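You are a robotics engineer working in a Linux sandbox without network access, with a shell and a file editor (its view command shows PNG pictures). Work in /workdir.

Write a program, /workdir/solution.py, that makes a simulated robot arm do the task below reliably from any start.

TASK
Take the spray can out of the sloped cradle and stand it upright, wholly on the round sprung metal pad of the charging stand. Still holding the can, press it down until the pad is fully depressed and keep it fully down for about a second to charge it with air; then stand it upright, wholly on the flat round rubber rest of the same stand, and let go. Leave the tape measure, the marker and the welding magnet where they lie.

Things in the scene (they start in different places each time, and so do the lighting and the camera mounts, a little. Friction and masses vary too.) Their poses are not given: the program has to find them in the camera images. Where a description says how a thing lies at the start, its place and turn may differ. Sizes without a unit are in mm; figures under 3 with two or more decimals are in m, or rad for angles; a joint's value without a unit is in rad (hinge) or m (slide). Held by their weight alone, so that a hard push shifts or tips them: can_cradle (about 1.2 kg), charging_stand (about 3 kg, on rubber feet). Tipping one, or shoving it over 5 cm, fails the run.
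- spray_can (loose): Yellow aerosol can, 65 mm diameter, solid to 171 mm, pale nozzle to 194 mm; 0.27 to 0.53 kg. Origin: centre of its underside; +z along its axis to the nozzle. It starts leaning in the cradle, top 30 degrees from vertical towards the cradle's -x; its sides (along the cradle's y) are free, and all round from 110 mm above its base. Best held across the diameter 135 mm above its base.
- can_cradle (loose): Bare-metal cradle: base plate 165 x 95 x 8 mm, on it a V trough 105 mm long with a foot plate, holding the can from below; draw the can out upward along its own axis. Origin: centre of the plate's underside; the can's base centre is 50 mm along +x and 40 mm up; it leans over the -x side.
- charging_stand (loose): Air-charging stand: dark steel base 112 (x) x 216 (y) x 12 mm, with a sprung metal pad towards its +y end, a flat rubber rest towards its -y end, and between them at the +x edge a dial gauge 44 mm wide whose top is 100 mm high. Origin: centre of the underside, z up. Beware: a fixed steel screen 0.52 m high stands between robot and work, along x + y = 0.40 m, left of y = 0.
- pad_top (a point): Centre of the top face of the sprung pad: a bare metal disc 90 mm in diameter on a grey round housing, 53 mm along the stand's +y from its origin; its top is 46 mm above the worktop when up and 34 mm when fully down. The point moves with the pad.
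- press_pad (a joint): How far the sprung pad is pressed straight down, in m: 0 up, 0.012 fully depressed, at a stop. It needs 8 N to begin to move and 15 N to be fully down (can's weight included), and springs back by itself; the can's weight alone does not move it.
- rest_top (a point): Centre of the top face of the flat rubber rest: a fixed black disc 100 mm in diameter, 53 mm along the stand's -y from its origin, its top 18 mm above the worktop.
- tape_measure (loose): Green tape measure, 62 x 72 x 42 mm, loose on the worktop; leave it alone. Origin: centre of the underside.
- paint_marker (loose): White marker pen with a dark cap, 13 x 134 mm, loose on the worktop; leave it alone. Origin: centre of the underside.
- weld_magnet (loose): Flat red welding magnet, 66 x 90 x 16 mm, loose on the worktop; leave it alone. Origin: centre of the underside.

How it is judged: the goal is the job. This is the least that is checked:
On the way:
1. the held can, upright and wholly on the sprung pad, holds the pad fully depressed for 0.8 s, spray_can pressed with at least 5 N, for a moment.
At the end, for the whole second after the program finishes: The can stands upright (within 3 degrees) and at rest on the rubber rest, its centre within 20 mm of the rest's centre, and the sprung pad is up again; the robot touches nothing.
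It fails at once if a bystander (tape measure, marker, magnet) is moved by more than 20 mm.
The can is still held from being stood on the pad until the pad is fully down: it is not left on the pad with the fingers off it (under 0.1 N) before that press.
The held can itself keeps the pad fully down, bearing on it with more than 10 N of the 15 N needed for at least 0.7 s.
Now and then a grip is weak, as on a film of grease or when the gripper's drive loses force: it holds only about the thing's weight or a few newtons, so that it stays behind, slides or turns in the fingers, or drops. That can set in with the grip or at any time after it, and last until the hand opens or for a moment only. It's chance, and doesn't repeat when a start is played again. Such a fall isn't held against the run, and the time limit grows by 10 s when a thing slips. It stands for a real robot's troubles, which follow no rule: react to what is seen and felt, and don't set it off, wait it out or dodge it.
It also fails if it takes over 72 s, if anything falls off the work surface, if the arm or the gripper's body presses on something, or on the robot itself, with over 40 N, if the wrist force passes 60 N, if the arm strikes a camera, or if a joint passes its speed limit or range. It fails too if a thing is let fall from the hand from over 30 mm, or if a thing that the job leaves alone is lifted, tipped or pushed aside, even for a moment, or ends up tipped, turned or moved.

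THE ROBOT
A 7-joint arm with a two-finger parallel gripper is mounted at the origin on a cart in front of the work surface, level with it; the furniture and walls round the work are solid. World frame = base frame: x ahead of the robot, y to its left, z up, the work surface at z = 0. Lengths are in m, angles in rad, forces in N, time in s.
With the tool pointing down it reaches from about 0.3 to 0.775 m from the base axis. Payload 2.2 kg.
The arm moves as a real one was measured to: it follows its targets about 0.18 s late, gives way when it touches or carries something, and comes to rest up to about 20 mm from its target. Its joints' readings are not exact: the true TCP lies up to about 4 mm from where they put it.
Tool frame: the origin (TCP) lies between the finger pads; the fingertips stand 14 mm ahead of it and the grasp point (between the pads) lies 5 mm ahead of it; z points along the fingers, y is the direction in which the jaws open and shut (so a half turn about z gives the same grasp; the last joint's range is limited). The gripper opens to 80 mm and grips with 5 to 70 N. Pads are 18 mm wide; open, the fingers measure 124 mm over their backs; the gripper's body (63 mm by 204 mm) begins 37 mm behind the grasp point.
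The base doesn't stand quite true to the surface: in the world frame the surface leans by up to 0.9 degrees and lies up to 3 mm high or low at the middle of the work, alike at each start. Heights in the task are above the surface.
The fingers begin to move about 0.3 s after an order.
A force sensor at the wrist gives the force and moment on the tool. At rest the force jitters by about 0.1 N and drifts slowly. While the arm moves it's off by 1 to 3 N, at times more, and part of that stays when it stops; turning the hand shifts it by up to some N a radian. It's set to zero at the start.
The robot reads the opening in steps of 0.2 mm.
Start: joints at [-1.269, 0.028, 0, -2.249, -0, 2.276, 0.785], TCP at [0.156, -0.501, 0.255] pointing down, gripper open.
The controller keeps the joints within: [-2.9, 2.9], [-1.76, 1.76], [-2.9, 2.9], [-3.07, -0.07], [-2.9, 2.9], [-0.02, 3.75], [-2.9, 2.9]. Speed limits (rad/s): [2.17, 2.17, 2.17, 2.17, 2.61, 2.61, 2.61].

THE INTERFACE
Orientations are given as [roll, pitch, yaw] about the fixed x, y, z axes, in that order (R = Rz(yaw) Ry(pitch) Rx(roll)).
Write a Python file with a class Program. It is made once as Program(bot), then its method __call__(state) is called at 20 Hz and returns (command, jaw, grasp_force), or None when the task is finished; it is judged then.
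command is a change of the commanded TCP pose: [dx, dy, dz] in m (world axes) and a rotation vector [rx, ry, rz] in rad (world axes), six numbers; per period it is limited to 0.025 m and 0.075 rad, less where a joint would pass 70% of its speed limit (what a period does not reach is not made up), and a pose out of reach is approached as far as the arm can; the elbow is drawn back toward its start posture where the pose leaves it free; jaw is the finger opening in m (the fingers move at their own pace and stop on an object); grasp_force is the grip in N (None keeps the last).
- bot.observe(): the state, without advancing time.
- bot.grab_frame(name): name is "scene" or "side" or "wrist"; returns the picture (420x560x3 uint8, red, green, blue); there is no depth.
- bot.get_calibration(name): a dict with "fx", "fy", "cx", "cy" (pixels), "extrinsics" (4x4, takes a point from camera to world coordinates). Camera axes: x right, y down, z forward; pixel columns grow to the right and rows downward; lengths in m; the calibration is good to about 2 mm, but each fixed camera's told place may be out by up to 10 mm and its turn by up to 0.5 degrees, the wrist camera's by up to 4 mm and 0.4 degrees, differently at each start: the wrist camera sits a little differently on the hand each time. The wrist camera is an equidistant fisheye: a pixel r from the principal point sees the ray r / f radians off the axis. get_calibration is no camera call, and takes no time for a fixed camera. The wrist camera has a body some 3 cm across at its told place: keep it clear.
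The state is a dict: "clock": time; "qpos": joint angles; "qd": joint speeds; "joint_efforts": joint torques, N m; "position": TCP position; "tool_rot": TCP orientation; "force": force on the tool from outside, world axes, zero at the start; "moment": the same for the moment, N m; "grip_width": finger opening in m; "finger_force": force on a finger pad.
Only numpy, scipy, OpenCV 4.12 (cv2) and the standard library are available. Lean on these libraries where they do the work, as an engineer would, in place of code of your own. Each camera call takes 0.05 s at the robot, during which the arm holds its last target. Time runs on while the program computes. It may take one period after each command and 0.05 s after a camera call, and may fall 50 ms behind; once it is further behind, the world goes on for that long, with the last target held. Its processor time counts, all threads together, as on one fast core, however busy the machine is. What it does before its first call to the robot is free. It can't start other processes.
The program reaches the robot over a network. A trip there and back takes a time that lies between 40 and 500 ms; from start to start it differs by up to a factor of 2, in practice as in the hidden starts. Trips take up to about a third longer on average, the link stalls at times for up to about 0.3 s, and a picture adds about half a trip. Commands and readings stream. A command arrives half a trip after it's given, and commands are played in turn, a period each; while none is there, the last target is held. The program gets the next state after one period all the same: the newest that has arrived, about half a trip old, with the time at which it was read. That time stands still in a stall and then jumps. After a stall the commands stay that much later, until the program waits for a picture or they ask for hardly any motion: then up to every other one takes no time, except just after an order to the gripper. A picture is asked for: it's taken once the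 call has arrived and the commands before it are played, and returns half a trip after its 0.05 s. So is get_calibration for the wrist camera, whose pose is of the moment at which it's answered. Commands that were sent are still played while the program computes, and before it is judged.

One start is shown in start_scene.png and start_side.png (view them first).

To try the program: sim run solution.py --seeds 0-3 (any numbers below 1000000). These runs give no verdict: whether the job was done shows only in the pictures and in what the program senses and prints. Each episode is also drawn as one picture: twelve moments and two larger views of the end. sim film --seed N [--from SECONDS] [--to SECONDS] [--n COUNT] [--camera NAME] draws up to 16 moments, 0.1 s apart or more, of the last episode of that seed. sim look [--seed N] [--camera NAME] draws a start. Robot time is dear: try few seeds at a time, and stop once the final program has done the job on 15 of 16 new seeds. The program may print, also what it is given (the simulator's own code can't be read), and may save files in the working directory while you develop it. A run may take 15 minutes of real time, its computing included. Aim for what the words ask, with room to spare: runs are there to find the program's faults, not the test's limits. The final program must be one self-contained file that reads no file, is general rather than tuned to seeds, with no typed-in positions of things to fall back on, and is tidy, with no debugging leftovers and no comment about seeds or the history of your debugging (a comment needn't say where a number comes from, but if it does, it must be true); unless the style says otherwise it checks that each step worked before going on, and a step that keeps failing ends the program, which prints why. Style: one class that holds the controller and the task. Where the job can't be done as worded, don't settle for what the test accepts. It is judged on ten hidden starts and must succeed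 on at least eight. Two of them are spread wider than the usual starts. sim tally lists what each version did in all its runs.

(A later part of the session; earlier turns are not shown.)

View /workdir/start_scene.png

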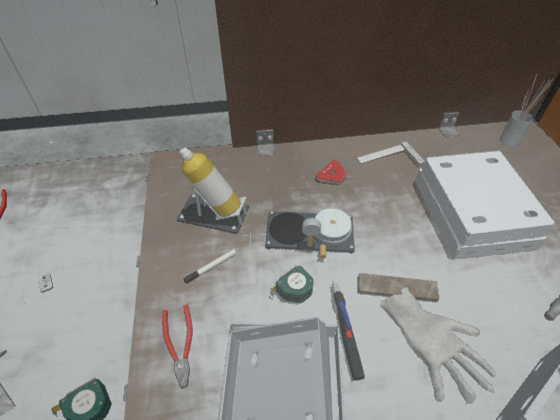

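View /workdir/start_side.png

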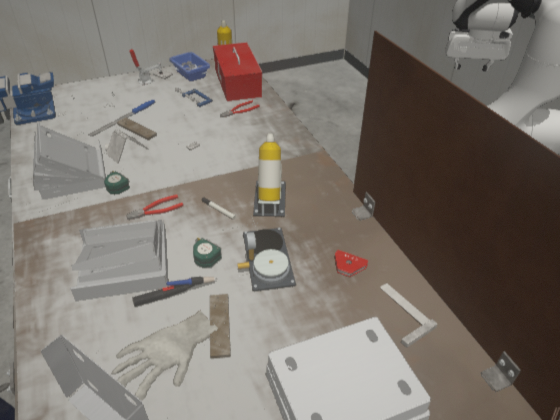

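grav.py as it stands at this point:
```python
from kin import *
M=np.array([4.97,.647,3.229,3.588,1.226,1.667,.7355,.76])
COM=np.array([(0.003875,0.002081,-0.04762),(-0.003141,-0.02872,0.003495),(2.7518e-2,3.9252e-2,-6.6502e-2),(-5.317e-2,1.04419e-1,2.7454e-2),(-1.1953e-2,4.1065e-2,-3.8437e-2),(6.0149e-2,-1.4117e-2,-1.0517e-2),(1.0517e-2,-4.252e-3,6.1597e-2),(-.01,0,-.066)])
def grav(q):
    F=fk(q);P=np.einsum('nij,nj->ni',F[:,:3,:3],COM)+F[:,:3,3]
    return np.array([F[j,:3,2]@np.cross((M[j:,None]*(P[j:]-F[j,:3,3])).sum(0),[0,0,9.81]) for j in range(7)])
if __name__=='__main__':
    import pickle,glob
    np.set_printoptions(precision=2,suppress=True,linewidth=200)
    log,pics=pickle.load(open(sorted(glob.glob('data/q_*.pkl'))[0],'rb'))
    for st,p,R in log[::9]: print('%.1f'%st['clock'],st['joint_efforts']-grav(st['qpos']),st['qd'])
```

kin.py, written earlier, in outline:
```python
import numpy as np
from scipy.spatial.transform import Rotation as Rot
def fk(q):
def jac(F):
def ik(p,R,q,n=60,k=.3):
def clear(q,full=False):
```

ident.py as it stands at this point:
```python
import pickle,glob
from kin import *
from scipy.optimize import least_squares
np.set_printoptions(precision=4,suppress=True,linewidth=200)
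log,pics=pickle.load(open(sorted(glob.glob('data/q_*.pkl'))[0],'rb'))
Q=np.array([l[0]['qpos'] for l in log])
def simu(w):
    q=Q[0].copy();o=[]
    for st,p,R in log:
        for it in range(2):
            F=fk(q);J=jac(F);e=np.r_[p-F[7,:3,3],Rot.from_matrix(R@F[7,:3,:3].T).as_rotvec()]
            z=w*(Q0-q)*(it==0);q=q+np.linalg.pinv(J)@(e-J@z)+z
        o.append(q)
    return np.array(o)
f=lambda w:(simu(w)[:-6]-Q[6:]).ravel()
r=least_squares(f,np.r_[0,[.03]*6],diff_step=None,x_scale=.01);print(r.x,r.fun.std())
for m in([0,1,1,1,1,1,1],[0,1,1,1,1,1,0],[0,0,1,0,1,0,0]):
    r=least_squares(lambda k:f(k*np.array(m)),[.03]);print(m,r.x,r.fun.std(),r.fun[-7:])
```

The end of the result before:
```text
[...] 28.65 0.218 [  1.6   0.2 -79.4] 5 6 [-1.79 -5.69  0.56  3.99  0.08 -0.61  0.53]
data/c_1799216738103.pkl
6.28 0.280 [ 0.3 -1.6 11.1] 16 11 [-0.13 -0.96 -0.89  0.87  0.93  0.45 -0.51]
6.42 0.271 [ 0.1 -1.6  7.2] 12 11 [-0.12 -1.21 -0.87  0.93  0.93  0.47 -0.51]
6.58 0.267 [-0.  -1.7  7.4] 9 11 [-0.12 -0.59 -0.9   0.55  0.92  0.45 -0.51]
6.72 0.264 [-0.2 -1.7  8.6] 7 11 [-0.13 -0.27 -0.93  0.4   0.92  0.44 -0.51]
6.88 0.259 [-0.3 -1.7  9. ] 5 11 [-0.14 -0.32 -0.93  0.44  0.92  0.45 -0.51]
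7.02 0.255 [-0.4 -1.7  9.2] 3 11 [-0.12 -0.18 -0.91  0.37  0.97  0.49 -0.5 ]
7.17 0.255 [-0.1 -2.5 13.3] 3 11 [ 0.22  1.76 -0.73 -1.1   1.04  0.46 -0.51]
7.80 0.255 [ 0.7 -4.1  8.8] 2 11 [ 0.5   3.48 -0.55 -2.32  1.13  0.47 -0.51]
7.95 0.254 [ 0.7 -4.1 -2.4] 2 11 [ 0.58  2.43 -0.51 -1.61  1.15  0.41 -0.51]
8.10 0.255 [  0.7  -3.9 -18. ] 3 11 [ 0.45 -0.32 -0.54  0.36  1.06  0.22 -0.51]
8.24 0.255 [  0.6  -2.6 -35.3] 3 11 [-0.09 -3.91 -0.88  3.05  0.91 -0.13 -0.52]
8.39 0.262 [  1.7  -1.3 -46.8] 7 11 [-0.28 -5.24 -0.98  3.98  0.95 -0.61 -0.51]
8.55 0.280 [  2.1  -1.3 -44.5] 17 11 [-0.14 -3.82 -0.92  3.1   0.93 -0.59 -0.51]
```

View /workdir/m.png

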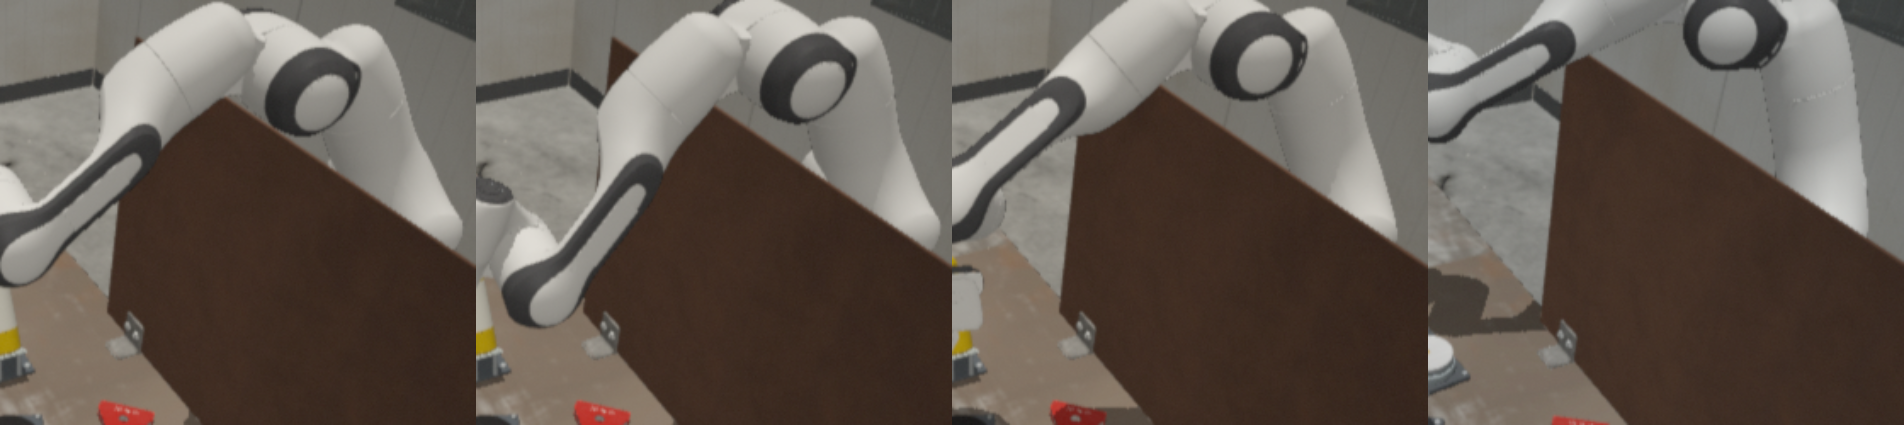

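```bash
cd /workdir; cat > con.py <<'E'
import cv2,pickle,glob,sys
from grav import *
np.set_printoptions(precision=4,suppress=True,linewidth=200)
fs=sorted(glob.glob('data/c_*.pkl'))
for fi,t in[(0,9.05),(0,9.7),(0,10.43),(0,18.5),(0,19.27),(0,27.1),(0,28.06),(1,7.17),(1,7.8)]:
    log,_=pickle.load(open(fs[fi],'rb'));st=min(log,key=lambda l:abs(l[0]['clock']-t))[0];q=st['qpos'];F=fk(q)
    print(t,q.tolist())
    for L in(2,3,4):
        Ti=np.linalg.inv(F[L]);a=(Ti@[.4,0,.52,1])[:3];d=Ti[:3,:3]@[-.7071,.7071,0]
        ax={2:1,3:2,4:1}[L];print('  link',L+1,'corner',a,'edge',*[a+d*(s-a[ax])/d[ax] for s in(-.04,0,.04,.08)])
D=[pickle.load(open(f,'rb')) for f in sorted(glob.glob('data/q_*.pkl'))]
cv2.imwrite('m.png',np.vstack([cv2.resize(D[1][1][3]['wrist'][0][70:210,90:490,::-1],None,fx=4,fy=4,interpolation=2),cv2.resize(D[0][1][3]['wrist'][0][50:190,90:490,::-1],None,fx=4,fy=4,interpolation=2)]))
E
python3 con.py
```

View /workdir/m.png

```text
9.05 [0.5905213720174708, 0.5568102382767087, 0.06632106549234734, -1.5318779372000721, -0.05527459300872901, 2.0820329280959164, 0.8290186661341803]
  link 3 corner [ 0.1681 -0.2344  0.0183] edge [ 0.1486 -0.04   -0.0018] [ 0.1446  0.     -0.0059] [ 0.1406  0.04   -0.01  ] [ 0.1366  0.08   -0.0142]
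  link 4 corner [-0.015   0.0862  0.2344] edge [ 0.0123  0.0577 -0.04  ] [0.0083 0.0619 0.    ] [0.0043 0.066  0.04  ] [0.0003 0.0702 0.08  ]
  link 5 corner [ 0.0803 -0.2303 -0.2978] edge [ 0.0887 -0.04   -0.3175] [ 0.0904  0.     -0.3216] [ 0.0922  0.04   -0.3258] [ 0.0939  0.08   -0.3299]
9.7 [0.5934305588009782, 0.556787390962799, 0.06075159072100663, -1.5689799991134987, -0.04938869516657062, 2.1202141338104163, 0.8257400127871771]
  link 3 corner [ 0.1688 -0.2344  0.018 ] edge [ 0.1487 -0.04   -0.0018] [ 0.1446  0.     -0.0059] [ 0.1405  0.04   -0.01  ] [ 0.1364  0.08   -0.014 ]
  link 4 corner [-0.0178  0.0863  0.2344] edge [ 0.0101  0.058  -0.04  ] [0.006  0.0621 0.    ] [0.0019 0.0662 0.04  ] [-0.0021  0.0704  0.08  ]
  link 5 corner [ 0.0761 -0.2309 -0.2977] edge [ 0.0861 -0.04   -0.3173] [ 0.0882  0.     -0.3215] [ 0.0902  0.04   -0.3256] [ 0.0923  0.08   -0.3297]
10.43 [0.5948054298465767, 0.55645805637163, 0.05800293472918579, -1.5854200440870572, -0.047347912318242355, 2.1363075888648653, 0.8245583491988557]
  link 3 corner [ 0.1692 -0.2343  0.0178] edge [ 0.1489 -0.04   -0.0019] [ 0.1447  0.     -0.0059] [ 0.1405  0.04   -0.01  ] [ 0.1363  0.08   -0.014 ]
  link 4 corner [-0.019   0.0865  0.2343] edge [ 0.0091  0.0581 -0.04  ] [0.005  0.0623 0.    ] [0.0009 0.0664 0.04  ] [-0.0032  0.0705  0.08  ]
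  link 5 corner [ 0.0745 -0.2311 -0.2975] edge [ 0.085  -0.04   -0.3172] [ 0.0872  0.     -0.3213] [ 0.0894  0.04   -0.3254] [ 0.0916  0.08   -0.3295]
18.5 [0.628405335187106, 0.475433259255003, 0.013348313289803472, -1.946008570605581, -0.026232730293114168, 2.8501627456300103, 0.8136118158105149]
  link 3 corner [ 0.1989 -0.2378 -0.0016] edge [ 0.1738 -0.04   -0.0159] [ 0.1687  0.     -0.0188] [ 0.1636  0.04   -0.0217] [ 0.1585  0.08   -0.0246]
  link 4 corner [-0.0412  0.1089  0.2378] edge [-0.0095  0.0834 -0.04  ] [-0.0141  0.0871  0.    ] [-0.0186  0.0908  0.04  ] [-0.0232  0.0945  0.08  ]
  link 5 corner [ 0.0476 -0.2367 -0.2751] edge [ 0.0647 -0.04   -0.2931] [ 0.0682  0.     -0.2967] [ 0.0717  0.04   -0.3004] [ 0.0752  0.08   -0.304 ]
19.27 [0.6288852081849858, 0.4758013020876579, 0.012606396164433101, -1.9490550540618459, -0.026231325974198735, 2.852968549265044, 0.8136125312209403]
  link 3 corner [ 0.1989 -0.2378 -0.0016] edge [ 0.1737 -0.04   -0.0159] [ 0.1686  0.     -0.0188] [ 0.1635  0.04   -0.0217] [ 0.1584  0.08   -0.0245]
  link 4 corner [-0.0415  0.1088  0.2378] edge [-0.0098  0.0833 -0.04  ] [-0.0144  0.0869  0.    ] [-0.0189  0.0906  0.04  ] [-0.0235  0.0943  0.08  ]
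  link 5 corner [ 0.0472 -0.2367 -0.2752] edge [ 0.0645 -0.04   -0.2932] [ 0.068   0.     -0.2969] [ 0.0715  0.04   -0.3006] [ 0.075   0.08   -0.3042]
27.1 [0.2981970457595351, 0.4988253754809779, 0.26417139102081044, -1.8214505516371877, 0.6198518094238751, 2.249180454521316, -1.0945054570918853]
  link 3 corner [ 0.2071 -0.1778  0.0311] edge [ 0.1832 -0.04   -0.001 ] [ 0.1763  0.     -0.0103] [ 0.1694  0.04   -0.0197] [ 0.1625  0.08   -0.029 ]
  link 4 corner [-0.0611  0.113   0.1778] edge [-0.0025  0.0891 -0.04  ] [-0.0133  0.0934  0.    ] [-0.024   0.0978  0.04  ] [-0.0348  0.1022  0.08  ]
  link 5 corner [-0.0858 -0.1571 -0.271 ] edge [ 0.0566 -0.04   -0.2906] [ 0.1053  0.     -0.2973] [ 0.1539  0.04   -0.3039] [ 0.2025  0.08   -0.3106]
28.06 [0.2974937155713297, 0.4990850489654623, 0.265290119113423, -1.8252539633463876, 0.6199957557799252, 2.258133749068144, -1.1004778453579138]
  link 3 corner [ 0.2069 -0.1777  0.0312] edge [ 0.1832 -0.04   -0.0009] [ 0.1763  0.     -0.0103] [ 0.1694  0.04   -0.0196] [ 0.1625  0.08   -0.029 ]
  link 4 corner [-0.0615  0.1126  0.1777] edge [-0.0029  0.089  -0.04  ] [-0.0136  0.0933 -0.    ] [-0.0244  0.0977  0.04  ] [-0.0352  0.102   0.08  ]
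  link 5 corner [-0.0862 -0.1568 -0.2714] edge [ 0.056  -0.04   -0.2907] [ 0.1048  0.     -0.2972] [ 0.1535  0.04   -0.3038] [ 0.2022  0.08   -0.3104]
7.17 [0.0300989491499375, 0.396073737884123, 0.10512211414112832, -1.7316592874401928, -0.06730174232222112, 2.1208331358842005, 0.8406956086078196]
  link 3 corner [ 0.2938 -0.0431  0.0108] edge [ 0.2916 -0.04    0.0097] [ 0.2637 -0.     -0.0037] [ 0.2357  0.04   -0.017 ] [ 0.2078  0.08   -0.0304]
  link 4 corner [-0.0445  0.2069  0.0431] edge [-0.0077  0.154  -0.04  ] [-0.0254  0.1794  0.    ] [-0.0431  0.2049  0.04  ] [-0.0608  0.2303  0.08  ]
  link 5 corner [ 0.0408 -0.0405 -0.1771] edge [ 0.041  -0.04   -0.1774] [ 0.0556  0.     -0.2022] [ 0.0701  0.04   -0.227 ] [ 0.0847  0.08   -0.2517]
7.8 [0.038782735467748616, 0.3960777316650088, 0.09310053903718535, -1.7326538822682658, -0.06568641683482863, 2.1256929882038267, 0.8378431169565906]
  link 3 corner [ 0.2939 -0.043   0.0107] edge [ 0.2918 -0.04    0.0097] [ 0.2636  0.     -0.0036] [ 0.2354  0.04   -0.0168] [ 0.2073  0.08   -0.0301]
  link 4 corner [-0.0447  0.2069  0.043 ] edge [-0.008   0.1536 -0.04  ] [-0.0257  0.1793  0.    ] [-0.0433  0.205   0.04  ] [-0.061   0.2306  0.08  ]
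  link 5 corner [ 0.0406 -0.0404 -0.1771] edge [ 0.0407 -0.04   -0.1774] [ 0.0553  0.     -0.2024] [ 0.0699  0.04   -0.2274] [ 0.0845  0.08   -0.2523]
```

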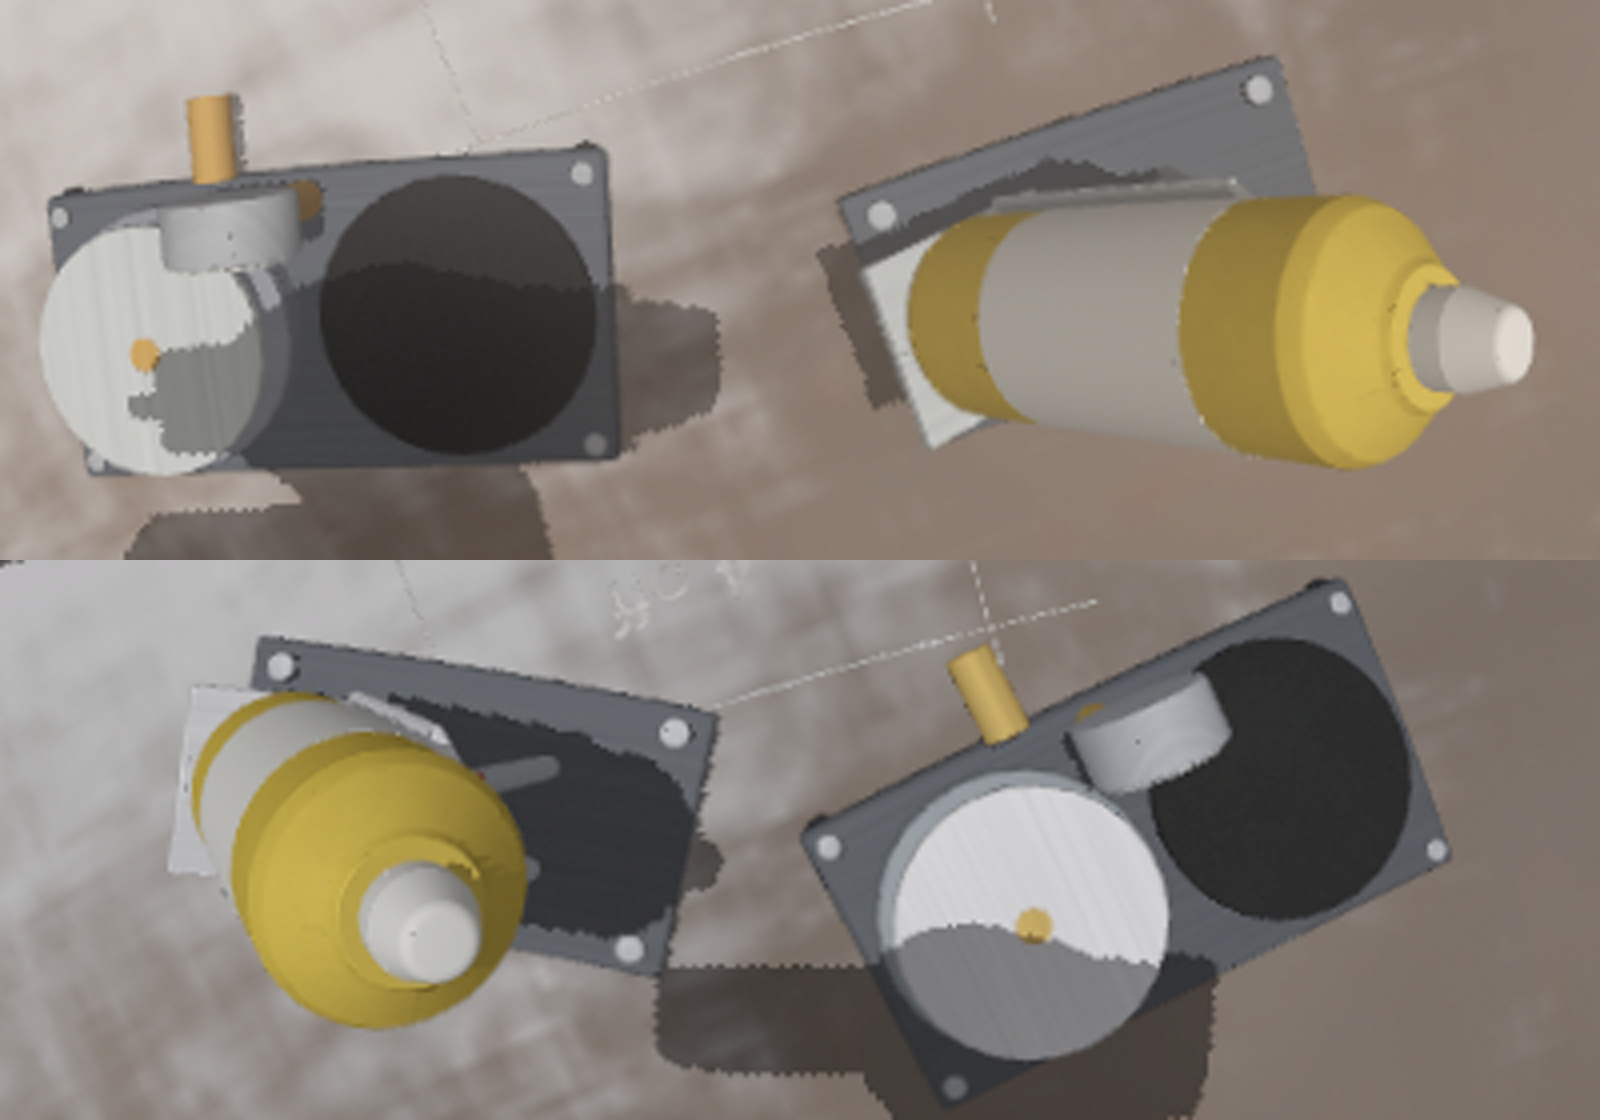

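```bash
cd /workdir; cat > bk.py <<'E'
import numpy as np
from scipy.spatial.transform import Rotation as Rot
from kin import DH,Q0,LO,HI,TOOL
W=np.array([0,1,1,1,1,1,0.])
def fk(q):
    N=len(q);F=np.empty((N,8,4,4));T=np.eye(4)
    for j,(a,d,s) in enumerate(DH):
        ca=1-abs(s);c,n=np.cos(q[:,j]),np.sin(q[:,j]);A=np.zeros((N,4,4))
        A[:,0,0]=c;A[:,0,1]=-n;A[:,1,0]=n*ca;A[:,1,1]=c*ca;A[:,2,0]=n*s;A[:,2,1]=c*s;A[:,:,2]=0,-s,ca,0;A[:,:,3]=a,-s*d,ca*d,1
        T=T@A;F[:,j]=T
    F[:,7]=T@TOOL;return F
def ik(p,R,q3=None,n=25):
    N=len(R);p=np.broadcast_to(p,(N,3));az=np.arctan2(p[:,1],p[:,0]);q=np.tile([0,.4,0,-1.9,0,2.3,0.],(N,1));q[:,0]=az
    yaw=np.arctan2(R[:,1,0]+R[:,0,1],R[:,0,0]-R[:,1,1]);q[:,6]=np.clip((.785+az-yaw+np.pi)%(2*np.pi)-np.pi,-2.8,2.8)
    for i in range(n):
        F=fk(q);z=F[:,:7,:3,2];Jt=np.concatenate([np.cross(z,F[:,7:,:3,3]-F[:,:7,:3,3]),z],2);J=Jt.transpose(0,2,1)
        e=np.c_[p-F[:,7,:3,3],Rot.from_matrix(R@F[:,7,:3,:3].transpose(0,2,1)).as_rotvec()]
        z=.8*(Q0-q)*W if q3 is None else (q3-q[:,2:3])*np.eye(7)[2]
        dq=(Jt@np.linalg.solve(J@Jt+1e-5*np.eye(6),e[...,None]-J@z[...,None]))[...,0]+z
        q=np.clip(q+dq*np.minimum(1,.4/abs(dq).max(1,keepdims=True)),LO+.05,HI-.05)
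    return q,np.linalg.norm(e,axis=1)
CAPS=[(2,(0,0,-.1),(.0825,.04,0),.055),(2,(.0825,.02,0),(.0825,.075,0),.054),(3,(0,0,.02),(0,0,.075),.054),(3,(0,0,.03),(-.07,.088,.02),.042),
(3,(-.0825,.05,0),(-.0825,.384,0),.056),(4,(0,.02,-.2),(0,.08,0),.05),(5,(0,0,0),(.088,0,0),.055),(6,(0,0,-.03),(0,0,.08),.05),(7,(0,.075,-.065),(0,-.075,-.065),.04),(7,(.04,.024,-.078),(.084,.024,-.078),.025)]
I=[];C=[];RR=[];K=[]
for k,(l,a,b,r) in enumerate(CAPS):
    n=int(np.linalg.norm(np.subtract(a,b))/.02)+2;I+=[l]*n;RR+=[r]*n;K+=[k]*n;C+=list(np.linspace(a,b,n))
I,C,RR,K=map(np.array,(I,C,RR,K))
def clear(q):
    F=fk(q)[:,I];P=np.einsum('mnij,nj->mni',F[...,:3,:3],C)+F[...,:3,3]
    D=np.stack([abs(P[...,0]+P[...,1]-.4)/2**.5-.003,(P[...,0]-.4-P[...,1])/2**.5,P[...,2]-.52],-1)
    d=np.linalg.norm(np.maximum(D,0),axis=-1)-RR
    return d.min(1),K[d.argmin(1)]
if __name__=='__main__':
    np.set_printoptions(precision=2,suppress=True,linewidth=200)
    print(clear(np.array([[.5934,.5568,.0608,-1.569,-.049,2.12,.83],[.6284,.4754,.0133,-1.946,-.026,2.85,.81],[.2982,.4988,.2642,-1.8215,.62,2.249,-1.09],[.0301,.3961,.1051,-1.7317,-.067,2.12,.84]]))[0]*1000)
    Y,T=[a.ravel() for a in np.meshgrid(np.arange(-90,200,10),np.arange(-90,91,5))]
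    R=Rot.from_euler('xyz',np.c_[Y*0+180,T,Y],degrees=True).as_matrix()
    for xy in[(.64,.05),(.66,.15),(.55,.19),(.62,.24),(.5,.31),(.57,.36),(.61,.38),(.58,.41),(.51,.45),(.42,.4)]:
        print(xy)
        for q3 in(None,-.8,-.4,0,.4,.8,1.2):
            q,e=ik(np.r_[xy,.158]-.005*R[:,:,2],R,q3);c,k=clear(q);c[e>3e-3]=-.999
            o=[]
            for lo,hi in[(0,10),(15,25),(30,35),(40,45),(50,60),(65,90)]:
                i=np.where((abs(T)>=lo)&(abs(T)<=hi),c,-9).argmax();o.append('%4d(%4d,%3d,k%d)'%(c[i]*1000,Y[i],T[i],k[i]))
            print('  %5s'%q3,*o)
E
time python3 bk.py
```

```text
[-0.17  0.74  2.13 -5.16]
(0.64, 0.05)
   None  -27(  60, 10,k4)  -13( -90,-25,k4)    2( 110,-35,k4)   31( 110,-45,k4)   67( -90, 60,k4)  112(  80,-85,k8)
   -0.8  -38(  10,-10,k1)  -29(  30,-25,k1)  -24( 150, 30,k4)  -25( -40,-40,k4)  -27( 140, 50,k1)  -31( 120,-90,k4)
   -0.4  -14(  80, 10,k4)  -12( 100, 25,k1)  -13( -70,-35,k4)  -12( -70,-40,k1)  -13( 120, 55,k1)  -12( -60, 90,k1)
      0  -30(  50, 10,k4)  -18(  70, 25,k4)  -15(  90, 35,k4)    0(  30,-45,k5)   10( -90, 60,k4)   27(  70,-80,k1)
    0.4  -30( -60, 10,k5)   -1( 120,-25,k4)   18( 120,-35,k4)   38( -70, 45,k4)   57( -90, 60,k4)   78(  70,-90,k1)
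    0.8    3( -30, 10,k5)   40( -40, 25,k5)   64( 130,-35,k5)   85( 120,-45,k1)  110( 100,-60,k5)  124(  90,-90,k8)
    1.2   38( -30, 10,k5)   74( -40, 25,k5)   97( -50, 35,k5)  119( -60, 45,k5)  146( 110,-60,k5)  156( -70, 90,k8)
(0.66, 0.15)
   None   -8( -50,-10,k3)   -7( 140, 25,k3)  -11( 150, 30,k4)  -15( -30,-45,k1)   16( -80, 60,k4)   69(  90,-90,k1)
   -0.8  -52(  30, 10,k0)  -51( -90,-25,k1)  -25(   0,-35,k3)  -30( 180, 40,k3)  -49(  80, 60,k0)  -34( -60, 90,k3)
   -0.4  -19( 190, 10,k1)   -9(  10,-20,k3)  -10(  40,-35,k1)  -10( -30,-45,k1)  -11( 150, 50,k1)  -21( 150, 65,k1)
      0  -10( 120, 10,k4)  -10( 120, 15,k3)  -11( -50,-30,k4)  -12( -50,-40,k3)   -7(  40,-50,k5)  -20( 150, 65,k3)
    0.4  -28(  80, 10,k3)  -24( -70,-20,k4)  -23( 120, 30,k3)  -16( -60, 45,k4)    8( 110,-60,k1)   32(  80,-90,k4)
    0.8  -22( -60, 10,k4)    3( -50, 25,k4)   21( -60, 35,k4)   39( 120,-45,k4)   58( 110,-60,k1)   87(  90,-90,k4)
    1.2   20( -10, 10,k5)   45( 140,-25,k5)   61( -50, 35,k5)   77( 120,-45,k5)   98( 110,-60,k5)  117( -80, 90,k4)
(0.55, 0.19)
   None   -5(  50, 10,k4)    8(  80, 25,k4)    9(  90, 30,k4)    5( 100, 40,k3)    1( 110, 50,k3)   43( -70, 90,k4)
   -0.8    3(  70,  5,k4)    3( 100, 15,k4)    2( 110, 30,k1)    0( 120, 45,k4)   -4( 120, 50,k1)  -11( 140, 65,k4)
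   -0.4    3(  30, 10,k4)    9(  50, 15,k4)    9( 100, 35,k3)    5( 110, 40,k4)    1( 120, 50,k4)   -5( 130, 65,k3)
      0   -6(  40, 10,k4)    7(  70, 25,k3)    5(  90, 30,k4)    3( 100, 40,k3)    0( 120, 55,k3)   -6( 130, 65,k3)
    0.4  -20(  50, 10,k4)   -5(  70, 25,k4)   -3(  80, 30,k3)   -4( 100, 40,k3)   -8( 120, 55,k3)   18( -70, 90,k4)
    0.8  -39(  90, 10,k4)  -26(  80, 25,k4)  -24( 100, 35,k4)  -11( 140,-45,k4)   21( 140,-60,k4)   68( 120,-90,k4)
    1.2  -43(  30, 10,k4)   -8( 180,-25,k5)   13( 170,-35,k4)   33( 160,-45,k4)   61( 140,-60,k5)   92( 130,-90,k4)
(0.62, 0.24)
   None   -1( -10,-10,k3)    0( -20,-15,k3)   -1( -30,-30,k3)   -2( 160, 45,k3)   -2( 160, 50,k3)   27( -80, 90,k4)
   -0.8  -44(  10,-10,k1)  -33( 170, 25,k1)  -18(   0,-35,k1)  -23(  10,-40,k1)  -34( 160, 50,k1)  -35( 160, 65,k1)
   -0.4   -8(  20,-10,k1)   -1(  50,-25,k3)   -1(  60,-35,k3)   -2(  50,-40,k3)   -2( 160, 50,k3)   -8( 160, 65,k3)
      0   -1( -20,-10,k3)   -1( -30,-15,k3)   -3( 140, 30,k3)   -3( -30,-40,k3)   -6( 160, 55,k3)  -13( 160, 65,k3)
    0.4  -14( -40,-10,k4)  -12( -40,-25,k3)  -13( -40,-30,k3)  -15( -40,-40,k3)  -17( 150, 50,k3)   -9( -80, 90,k4)
    0.8  -38( -60,-10,k4)  -36( 100, 25,k3)  -28( 130,-35,k4)  -12( 130,-45,k4)   12( 120,-60,k4)   41( 110,-85,k1)
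    1.2  -11( 130,-10,k4)   10( 130,-25,k4)   24( 130,-35,k4)   36( 130,-45,k4)   55( 120,-60,k5)   72( 110,-90,k4)
(0.5, 0.31)
   None   13(  50, 10,k4)   16(  80, 15,k4)   13( 110, 30,k3)    9( 120, 40,k3)    3( 130, 50,k3)   -7( 140, 65,k3)
   -0.8   10(  60,  5,k4)    8( 100, 15,k4)    4( 110,-30,k1)   -2( 100,-40,k4)   -6( -80, 50,k1)  -15(  90,-65,k1)
   -0.4   17(  30, 10,k4)   16(  80, 15,k3)   12( 110, 30,k3)    8( 120, 40,k3)    3( 130, 50,k3)   -6( 140, 65,k3)
      0   12(  40, 10,k4)   15(  80, 15,k4)   11( 110, 30,k3)    8( 120, 40,k3)    4( 130, 50,k3)   -5( 150, 65,k4)
    0.4    4(  60, 10,k4)    8( 100, 20,k3)    6( 120, 30,k4)    4( 130, 40,k4)    0( 140, 50,k4)   -9( 150, 65,k3)
    0.8  -12(  90, 10,k4)   -7( 120, 25,k4)   -7( 130, 35,k3)  -10( 140, 45,k3)  -16( 140, 50,k3)   -2( -50, 90,k4)
    1.2  -50( 100, 10,k4)  -44( 120, 25,k4)  -33( -20, 35,k4)  -16( 150,-45,k4)    5( 140,-60,k4)   27( 140,-90,k4)
(0.57, 0.36)
   None   -2(  10,-10,k3)    0(   0,-20,k3)   -2( -20,-30,k3)   -2( -10,-45,k3)   -2( 170, 50,k3)   -9( 170, 65,k3)
   -0.8  -29(  10,-10,k1)  -17(  10,-20,k3)  -17(  20,-35,k3)  -16( 170, 40,k3)  -17( 170, 55,k1)  -22( 170, 65,k3)
   -0.4   -9(  30,-10,k1)   -1(  60,-25,k3)   -1(  70,-35,k1)   -1(  70,-40,k1)   -1(  60,-50,k3)   -9( 170, 65,k3)
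      0   -2(  30,-10,k3)   -1(  10,-15,k3)   -2( -10,-30,k3)   -2( -10,-40,k3)   -3( 180, 50,k3)  -11( 170, 65,k3)
    0.4  -12(  10,-10,k3)  -11( 170, 20,k3)  -12( 160, 30,k3)  -12( -10,-40,k3)  -13( 170, 50,k3)  -19( 180, 65,k3)
    0.8  -35( 110, 10,k3)  -34( -20,-25,k3)  -31(  40,-35,k3)  -21(  20,-40,k3)  -35( 170, 55,k3)  -15( -60, 90,k4)
    1.2  -39(  70, 10,k4)  -35( -60, 25,k4)  -24( -50, 35,k4)  -12( 130,-45,k4)    0( 130,-60,k4)   16( 120,-90,k4)
(0.61, 0.38)
   None  -26(  50,-10,k1)  -18(  20,-20,k3)  -20(  20,-30,k3)  -32(  30,-40,k3)  -34( 170, 60,k1)  -34( 170, 65,k1)
   -0.8  -50(  40, 10,k2)  -39(  10,-25,k1)  -35(  10,-35,k3)  -31(  30,-40,k3)  -38( 160, 55,k1)  -38( -10,-80,k3)
   -0.4  -46(  20,-10,k1)  -32(  20,-25,k1)  -29(  20,-35,k1)  -31(  30,-40,k3)  -34( -10,-50,k1)  -34( 170, 65,k1)
      0  -27(  30,-10,k1)  -19(  10,-25,k3)  -19(   0,-30,k3)  -19(   0,-45,k3)  -19( 180, 50,k3)  -24( 170, 65,k3)
    0.4  -35( -20,-10,k3)  -30( 180, 25,k3)  -30(   0,-30,k3)  -30( 180, 45,k3)  -30( 180, 55,k3)  -34( 180, 65,k3)
    0.8  -35( -60, -5,k3)  -36( -40,-15,k3)  -35( -30,-35,k3)  -30(  30,-40,k3)  -35( 150, 60,k3)  -22( 110,-90,k4)
    1.2  -36( 120, 10,k3)  -33( 100,-25,k4)  -23( 110,-35,k4)  -14( -70, 45,k4)   -4( -70, 60,k4)    9( -70, 90,k4)
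(0.58, 0.41)
   None  -18(  40,-10,k1)  -13( 190, 20,k3)  -16(  20,-30,k3)  -26( 170, 40,k1)  -24( 170, 60,k1)  -24( 170, 65,k1)
   -0.8  -43(  20,-10,k1)  -32(  50,-25,k1)  -31(  50,-30,k3)  -25(  30,-40,k3)  -31( -10,-50,k3)  -36( 160, 70,k3)
   -0.4  -37(  20,-10,k1)  -20(  20,-25,k1)  -19(  20,-30,k1)  -22( 180, 40,k1)  -23( 180, 55,k1)  -24( 170, 65,k1)
      0  -18(  30,-10,k1)  -14(  30,-20,k3)  -14(  70,-35,k3)  -14(  70,-40,k3)  -15(  70,-50,k3)  -19( 180, 65,k3)
    0.4  -31(  30,-10,k3)  -26(  10,-25,k3)  -25( 180, 35,k3)  -25(   0,-40,k3)  -26( 180, 50,k3)  -31( 180, 65,k3)
    0.8  -35( -30,-10,k3)  -36(   0,-20,k3)  -36(  20,-35,k3)  -26(  30,-40,k3)  -36( 150, 50,k3)  -35( 170, 65,k3)
    1.2  -36( -40,-10,k3)  -35( 150, 25,k3)  -34( 110,-35,k4)  -26( 120,-45,k4)  -15( 120,-60,k4)   -3( -70, 90,k4)
(0.51, 0.45)
   None   -2(  30,-10,k3)   -1( 190, 15,k3)   -3( -10,-30,k3)   -5(   0,-45,k3)   -3( 180, 50,k3)  -10( 180, 65,k3)
   -0.8  -18(  80,-10,k3)  -14(  80,-25,k3)  -13(  80,-35,k3)  -13(  80,-40,k3)  -14(  80,-50,k3)  -20(  70,-65,k3)
   -0.4   -3(  40,-10,k3)   -1(  80,-25,k3)   -1(  80,-30,k3)   -2(  80,-40,k3)   -3(  70,-50,k3)  -11(  80,-65,k3)
      0   -2(  40,-10,k3)   -2(  10,-15,k3)   -2( -10,-30,k3)   -3( 180, 40,k3)   -3( 190, 50,k3)  -10( 180, 65,k3)
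    0.4  -13(  40,-10,k3)  -11( 180, 25,k3)  -12( 180, 30,k3)  -12(   0,-40,k3)  -13( 180, 50,k3)  -17( 190, 65,k3)
    0.8  -35(  40,-10,k3)  -35(   0,-25,k3)  -33(   0,-35,k3)  -21(  40,-40,k3)  -35( -80, 50,k3)  -36( 190, 65,k3)
    1.2  -35( 170, -5,k3)  -36( 140, 25,k3)  -36( 150, 35,k3)  -24(  50,-40,k3)  -36(   0,-50,k3)  -19( 120,-90,k4)
(0.42, 0.4)
   None   16(  50, 10,k4)   18(  80, 15,k3)   11( 120, 30,k4)    4( 130, 40,k4)   -2( 130, 50,k3)  -19( 140, 65,k3)
   -0.8    7( 190,-10,k4)    9( 180,-15,k3)    7( 130,-35,k4)    3( 120,-45,k4)   -1( 120,-50,k1)  -13( -80, 65,k4)
   -0.4   15(  30, 10,k4)   18( 190,-15,k3)   14( 150,-30,k3)    9( 140,-40,k3)    3( 130,-50,k3)   -7( -70, 65,k4)
      0   16(  40, 10,k4)   18(  80, 15,k3)   14( 120, 30,k3)    9( 130, 40,k3)    3( 140, 50,k4)   -7( 150, 65,k3)
    0.4   13(  60, 10,k3)   13( 100, 15,k3)   11( 130, 30,k3)    7( 140, 40,k4)    0( 150, 50,k4)   -8( 160, 65,k4)
    0.8    1( 110, 10,k3)    2( 140, 25,k4)    0( 140, 30,k3)   -1( 150, 40,k3)   -7( 160, 50,k4)  -17( 170, 65,k3)
    1.2  -35( 120,  5,k3)  -33( -10,-25,k3)  -33( 170, 30,k3)  -35( 170, 45,k3)  -37( 140, 55,k2)  -17( -30, 90,k4)

real	0m4.672s
user	0m5.175s
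sys	0m0.096s
```

```bash
cd /workdir; cat > ident.py <<'E'
import pickle,glob
from grav import *
from scipy.optimize import least_squares
np.set_printoptions(precision=4,suppress=True,linewidth=200)
logs=[pickle.load(open(f,'rb'))[0] for f in (sorted(glob.glob('data/q_*.pkl'))[0],sorted(glob.glob('data/c_*.pkl'))[0])]
def simu(log,w):
    q=log[0][0]['qpos'].copy();o=[]
    for st,p,R in log:
        for it in range(2):
            F=fk(q);J=jac(F);e=np.r_[p-F[7,:3,3],Rot.from_matrix(R@F[7,:3,:3].T).as_rotvec()]
            z=w*(Q0-q)*(it==0);q=q+np.linalg.pinv(J)@(e-J@z)+z
        o.append(q)
    return np.array(o)
Qs=[np.array([l[0]['qpos'] for l in log]) for log in logs]
f=lambda w:np.vstack([simu(l,w)[:-5]-Q[5:] for l,Q in zip(logs,Qs)])
for m in([0,1,1,1,1,1,1],[0,1,1,1,1,1,0],[0,0,1,0,1,0,0],[0,1,1,1,1,0,0],[0,0,1,0,1,0,1],[0,0,1,0,0,0,0]):
    r=least_squares(lambda k:f(k*np.array(m))[:,2],[.034],max_nfev=4);print(m,r.x,r.fun.std())
E=f(.035*np.array([0,1,1,1,1,1,0]));S=[l[0] for log in logs for l in log[5:]]
T=np.array([s['joint_efforts']-grav(s['qpos']) for s in S]);V=np.array([s['qd'] for s in S])
for j in range(7):
    m=abs(V[:,j])<.03;a=np.polyfit(T[m,j],E[m,j],1);print(j,1/a[0],a[1],np.corrcoef(T[m,j],E[m,j])[0,1])
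E
python3 ident.py; for s in $(seq 4 19); do sim look --seed $s --camera side; done | sed -n '1p;$p'
```

```text
[0, 1, 1, 1, 1, 1, 1] [0.0236] 0.08465294948606773
[0, 1, 1, 1, 1, 1, 0] [0.0314] 0.021835570323918023
[0, 0, 1, 0, 1, 0, 0] [0.0338] 0.016256444357865395
[0, 1, 1, 1, 1, 0, 0] [0.0324] 0.01993271667254039
[0, 0, 1, 0, 1, 0, 1] [0.0244] 0.09082851463419157
[0, 0, 1, 0, 0, 0, 0] [0.0328] 0.0673627961959645
0 50.51278451020854 0.01706631753974968 0.8006833385091007
1 125.35222650642774 0.011268637911038416 0.7757835786241126
2 72.56192650288496 0.0016453819374857917 0.6482849398340101
3 85.33265273925741 -0.005756952283113866 0.6866596042074172
4 34.76051450488463 -0.0017334320397554832 0.8891936735282178
5 31.991681866677705 -0.010473806937439198 0.8272591455453522
6 18.227135293040238 -0.0018612502979470356 0.9489528157215398
picture: /workdir/pics/look_21.png
picture: /workdir/pics/look_36.png
```

```bash
cd /workdir; cat > ident2.py <<'E'
import pickle,glob,sys
from grav import *
np.set_printoptions(precision=4,suppress=True,linewidth=200)
logs=[pickle.load(open(f,'rb'))[0] for f in sorted(glob.glob('data/q_*.pkl'))+sorted(glob.glob('data/c_*.pkl'))]
A=[];b=[];A2=[];b2=[]
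for log in logs:
    for i in range(12,len(log)-4):
        st,p,R=log[i];q=st['qpos'];F=fk(q);J=jac(F)
        if np.linalg.norm(log[i-9][1]-log[i-2][1])<1e-4 and abs(log[i-9][2]-log[i-2][2]).max()<1e-3:
            _,p,R=log[i-2]
            e=np.r_[p-st['position'],Rot.from_matrix(R@F[7,:3,:3].T).as_rotvec()];w=np.r_[1,1,1,.3,.3,.3]
            A.append(np.c_[J*(st['joint_efforts']-grav(q)),J[:,[1,3]]]*w[:,None]);b.append(e*w)
        if st['clock']-log[i-10][0]['clock']<.55:
            n=np.linalg.svd(J)[2][-1];A2.append(n*(Q0-q));b2.append(n@st['qd'])
A=np.vstack(A);b=np.hstack(b);x=np.linalg.lstsq(A,b)[0];print(1/x[:7],x[7:],b.std(),(A@x-b).std())
A2=np.array(A2);b2=np.array(b2);x=np.linalg.lstsq(A2,b2)[0];print(x,b2.std(),(A2@x-b2).std())
for m in([0,1,1,1,1,1,0],[0,0,1,0,1,0,0],[0,1,1,1,1,0,0]):
    a=A2@m;k=a@b2/(a@a);print(m,k,(a*k-b2).std())
E
python3 ident2.py
```

```text
[  699.4011   215.683  -1240.464     82.7672    63.6836    40.7129    24.8654] [ 0.0058 -0.0172] 0.003483754250667101 0.0017283604528825472
[-0.0054  0.2683  0.6767  0.9997 -0.6215  0.8623  0.7185] 0.10812050734761267 0.025136847575319053
[0, 1, 1, 1, 1, 1, 0] 0.6105181917048204 0.029425919978569408
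[0, 0, 1, 0, 1, 0, 0] 0.7006769206948997 0.02962403456604991
[0, 1, 1, 1, 1, 0, 0] 0.6626569787723902 0.03083793935940082
```

```bash
cd /workdir; mk(){ { sed '/^if __name__/,$d' kin.py; sed '/^if __name__/,$d;/^from kin/d' grav.py; sed '/    def run/,$d;s#data/q_#data/c_#' probe2.py; cat <<E
    def run(s):
        s.p=s.st['position'].copy();s.R=Rot.from_euler('xyz',s.st['tool_rot'])
        yield from s.move((.54,-.25,.42),tool(-30,0),1.8)
        yield from s.move((.58,.2,.42),tool(0,0),1.6)
        for xy,R in $1:
            yield from s.move((*xy,.35),R,3);yield from s.wait(3)
            while s.p[2]>.135:
                q=s.st['qpos'];r=s.st['joint_efforts']-grav(q);c=clear(q,True)
                if c[0]<.02 and s.p[2]<.32 and np.linalg.norm((r-s.log[-12][0]['joint_efforts']+grav(s.log[-12][0]['qpos']))[:4])>2.0: break
                v=.002
                s.p=s.p-[0,0,v];yield np.array([0,0,-v,0,0,0])
            print('stop',s.st['clock'],s.st['position'].round(3),q.round(4).tolist(),r.round(1),c)
            yield from s.move((*xy,.35),R,1.2)
E
} > probe3.py; }
mk "[((.56,.39),tool(35,-13)),((.56,.38),tool(-10,-48)),((.52,.42),tool(85,-48))]"; sim run probe3.py --seeds 1
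mk "[((.58,.18),tool(-55,-45)),((.65,.17),tool(110,-48)),((.56,.21),tool(118,-72))]"; sim run probe3.py --seeds 15; python3 ident2.py
```

```text
seed 1: stopped at 30.20 s: the arm or the gripper's body pressed on something with over 40 N (arm wrist1 on back_plate_c0) (30.2 s)
  peaks (forces smoothed over 0.04 s; joint_speed as a share of its limit): {'wrist_N': 1.32, 'joint_speed': 0.71}
  printed:
    stop 14.4667 [0.559 0.388 0.159] [0.5883, 0.5199, 0.0197, -1.8742, -0.0342, 2.6141, 0.8192] [-0.2  1.7 -1.  -0.8  0.9  0.5 -0.5] (np.float64(-0.02149930753871438), np.int64(6))
    stop 22.4083 [0.56  0.379 0.332] [0.8903, 0.2182, -0.2343, -1.9625, -1.047, 2.5061, 2.3947] [-1.4 -0.6  0.3  0.5 -0.7  0.1  0.5] (np.float64(0.01857701542072987), np.int64(12))
seed 1 drawn, picture: /workdir/pics/film_8_1.png
1 run
seed 15: stopped at 14.48 s: the arm or the gripper's body pressed on something with over 40 N (arm wrist1 on back_plate_c0) (14.48 s)
  peaks (forces smoothed over 0.04 s; joint_speed as a share of its limit): {'wrist_N': 2.3, 'joint_speed': 0.32}
  printed:
    stop 12.1833 [0.579 0.18  0.259] [0.5968, 0.2552, -0.1295, -2.0208, -0.9246, 2.1397, 2.7869] [-0.5  1.1 -1.4 -0.8 -0.9  0.5  0.5] (np.float64(0.0081530437949325), np.int64(11))
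seed 15 drawn, picture: /workdir/pics/film_9_15.png
1 run
[  699.4011   215.683  -1240.464     82.7672    63.6836    40.7129    24.8654] [ 0.0058 -0.0172] 0.003483754250667101 0.0017283604528825472
[-0.0054  0.2683  0.6767  0.9997 -0.6215  0.8623  0.7185] 0.10812050734761267 0.025136847575319053
[0, 1, 1, 1, 1, 1, 0] 0.6105181917048204 0.029425919978569408
[0, 0, 1, 0, 1, 0, 0] 0.7006769206948997 0.02962403456604991
[0, 1, 1, 1, 1, 0, 0] 0.6626569787723902 0.03083793935940082
```

```bash
cd /workdir; python3 -c "
from bk import *
import kin
np.set_printoptions(precision=4,suppress=True,linewidth=200)
Q=np.array([[0.5883, 0.5199, 0.0197, -1.8742, -0.0342, 2.6141, 0.8192],[0.8903, 0.2182, -0.2343, -1.9625, -1.047, 2.5061, 2.3947],[0.5968, 0.2552, -0.1295, -2.0208, -0.9246, 2.1397, 2.7869]])
print(clear(Q))
for F in fk(Q):
    for L in(2,3,4):
        Ti=np.linalg.inv(F[L]);a=(Ti@[.4,0,.52,1])[:3];d=Ti[:3,:3]@[-.7071,.7071,0]
        ax={2:1,3:2,4:1}[L];print('  link',L+1,'corner',a,'edge',*[a+d*(s-a[ax])/d[ax] for s in(-.04,0,.04,.08)])
for p,y,t in[((.54,.4,.35),37,-48),((.61,.175,.35),20,-46)]:
    print(clear(ik(np.array(p),kin.tool(*np.radians([y,t]))[None])[0]))
from scipy.spatial.transform import Slerp
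for a,b,A,B in[((.56,.38),(.52,.42),(-48,-10),(-48,85)),((.58,.18),(.65,.17),(-45,-55),(-48,110))]:
    u=np.linspace(0,1,11);R=Slerp([0,1],Rot.from_euler('xyz',[(180,*A),(180,*B)],degrees=True))(u).as_matrix()
    q,e=ik(np.linspace((*a,.34),(*b,.34),11),R);print(clear(q),e);print(q)
    z=np.linspace(.35,.15,11);q,e=ik(np.c_[z*0+b[0],z*0+b[1],z],R[[-1]*11]);print(clear(q))
"; sim film --seed 1 --from 24 --to 30.2 --n 8 --camera side
```

```text
(array([-0.0065,  0.0228,  0.0044]), array([3, 5, 5]))
  link 3 corner [ 0.1915 -0.2258  0.0116] edge [ 0.163  -0.04   -0.0068] [ 0.1569  0.     -0.0107] [ 0.1508  0.04   -0.0147] [ 0.1447  0.08   -0.0186]
  link 4 corner [-0.0436  0.1005  0.2258] edge [-0.0064  0.0696 -0.04  ] [-0.012   0.0742  0.    ] [-0.0176  0.0789  0.04  ] [-0.0232  0.0835  0.08  ]
  link 5 corner [ 0.0466 -0.2243 -0.2835] edge [ 0.066  -0.04   -0.3049] [ 0.0702  0.     -0.3095] [ 0.0744  0.04   -0.3141] [ 0.0786  0.08   -0.3188]
  link 3 corner [ 0.2718 -0.2548 -0.079 ] edge [ 0.2433 -0.04   -0.074 ] [ 0.238   0.     -0.0731] [ 0.2327  0.04   -0.0722] [ 0.2274  0.08   -0.0713]
  link 4 corner [0.0007 0.2051 0.2548] edge [ 0.0094  0.1664 -0.04  ] [0.0082 0.1716 0.    ] [0.007  0.1769 0.04  ] [0.0059 0.1822 0.08  ]
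  link 5 corner [ 0.2622 -0.0554 -0.1789] edge [ 0.2373 -0.04   -0.1827] [ 0.1726  0.     -0.1927] [ 0.1078  0.04   -0.2027] [ 0.043   0.08   -0.2127]
  link 3 corner [ 0.2997 -0.1877 -0.0515] edge [ 0.252  -0.04   -0.0589] [ 0.2391  0.     -0.0609] [ 0.2262  0.04   -0.0629] [ 0.2133  0.08   -0.0649]
  link 4 corner [-0.0481  0.218   0.1877] edge [-0.0059  0.1568 -0.04  ] [-0.0133  0.1675  0.    ] [-0.0207  0.1783  0.04  ] [-0.0281  0.189   0.08  ]
  link 5 corner [ 0.1706 -0.0855 -0.166 ] edge [ 0.1289 -0.04   -0.1823] [ 0.0923  0.     -0.1967] [ 0.0556  0.04   -0.211 ] [ 0.019   0.08   -0.2254]
(array([-0.0052]), array([4]))
(array([-0.037]), array([4]))
(array([ 0.0242,  0.0147,  0.0072,  0.0008, -0.0037, -0.0081,  0.0039,  0.0185,  0.0229,  0.0266,  0.0306]), array([5, 5, 5, 5, 4, 4, 4, 4, 4, 4, 4])) [0.     0.     0.     0.0001 0.0001 0.     0.0001 0.0001 0.     0.     0.    ]
[[ 0.8679  0.208  -0.2073 -1.9568 -1.0521  2.4937  2.4054]
 [ 0.8105  0.1822 -0.184  -2.0067 -1.1002  2.6505  2.318 ]
 [ 0.7716  0.1707 -0.1844 -2.0429 -1.118   2.8124  2.2042]
 [ 0.7883  0.1727 -0.2412 -2.0747 -1.0617  2.9804  2.0258]
 [ 1.2215  0.2057 -0.6496 -2.1857 -0.3199  3.1856  1.2594]
 [ 0.5508  0.1688  0.0946 -2.2044  0.0417  3.2103  0.725 ]
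 [ 0.1962  0.1881  0.5448 -2.1473  0.7107  3.1423 -0.0557]
 [ 0.514   0.1613  0.2037 -2.0775  1.1014  2.9417 -0.5157]
 [ 0.5123  0.1574  0.1643 -2.053   1.133   2.7756 -0.6729]
 [ 0.4702  0.1668  0.1667 -2.0208  1.1081  2.6141 -0.7805]
 [ 0.4131  0.1903  0.1897 -1.9744  1.0578  2.4577 -0.8661]]
(array([ 0.0338,  0.0278,  0.0228,  0.0178,  0.0139,  0.01  ,  0.0067,  0.0042,  0.001 , -0.0096, -0.0194]), array([4, 4, 4, 4, 4, 4, 4, 4, 4, 3, 3]))
(array([ 0.0216, -0.0053, -0.0306, -0.05  , -0.05  , -0.0168, -0.011 , -0.0083, -0.0049,  0.    ,  0.0059]), array([5, 5, 5, 5, 4, 4, 4, 4, 4, 4, 4])) [0.     0.     0.     0.0001 0.0001 0.0001 0.     0.     0.     0.     0.0001]
[[ 0.6256  0.1468 -0.1435 -1.9711 -0.8776  2.0389  2.6783]
 [ 0.495   0.0718 -0.0704 -2.0941 -0.9975  2.3035  2.5351]
 [ 0.3695  0.0336 -0.0325 -2.175  -1.0862  2.5927  2.3645]
 [ 0.2824  0.0387 -0.0447 -2.2149 -1.0973  2.8908  2.1213]
 [ 0.4061  0.0651 -0.2009 -2.2975 -0.5381  3.1696  1.3579]
 [ 0.2344  0.0809  0.1312 -2.1995  1.0275  3.0345 -0.3098]
 [ 0.1813  0.0925  0.0934 -2.1257  1.1371  2.7415 -0.6639]
 [ 0.0423  0.1447  0.1436 -2.0281  1.0671  2.4526 -0.8496]
 [-0.1112  0.2422  0.2387 -1.8801  0.9381  2.1858 -0.982 ]
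 [-0.2228  0.382   0.3358 -1.6786  0.7753  1.9368 -1.0831]
 [-0.2439  0.556   0.3844 -1.4134  0.6118  1.6762 -1.1735]]
(array([ 0.0104,  0.0015, -0.0069, -0.0139, -0.021 , -0.0263, -0.0312, -0.0318, -0.0323, -0.0298, -0.0271]), array([4, 4, 4, 4, 4, 4, 4, 4, 4, 4, 4]))
picture: /workdir/pics/part_0_1.png
```

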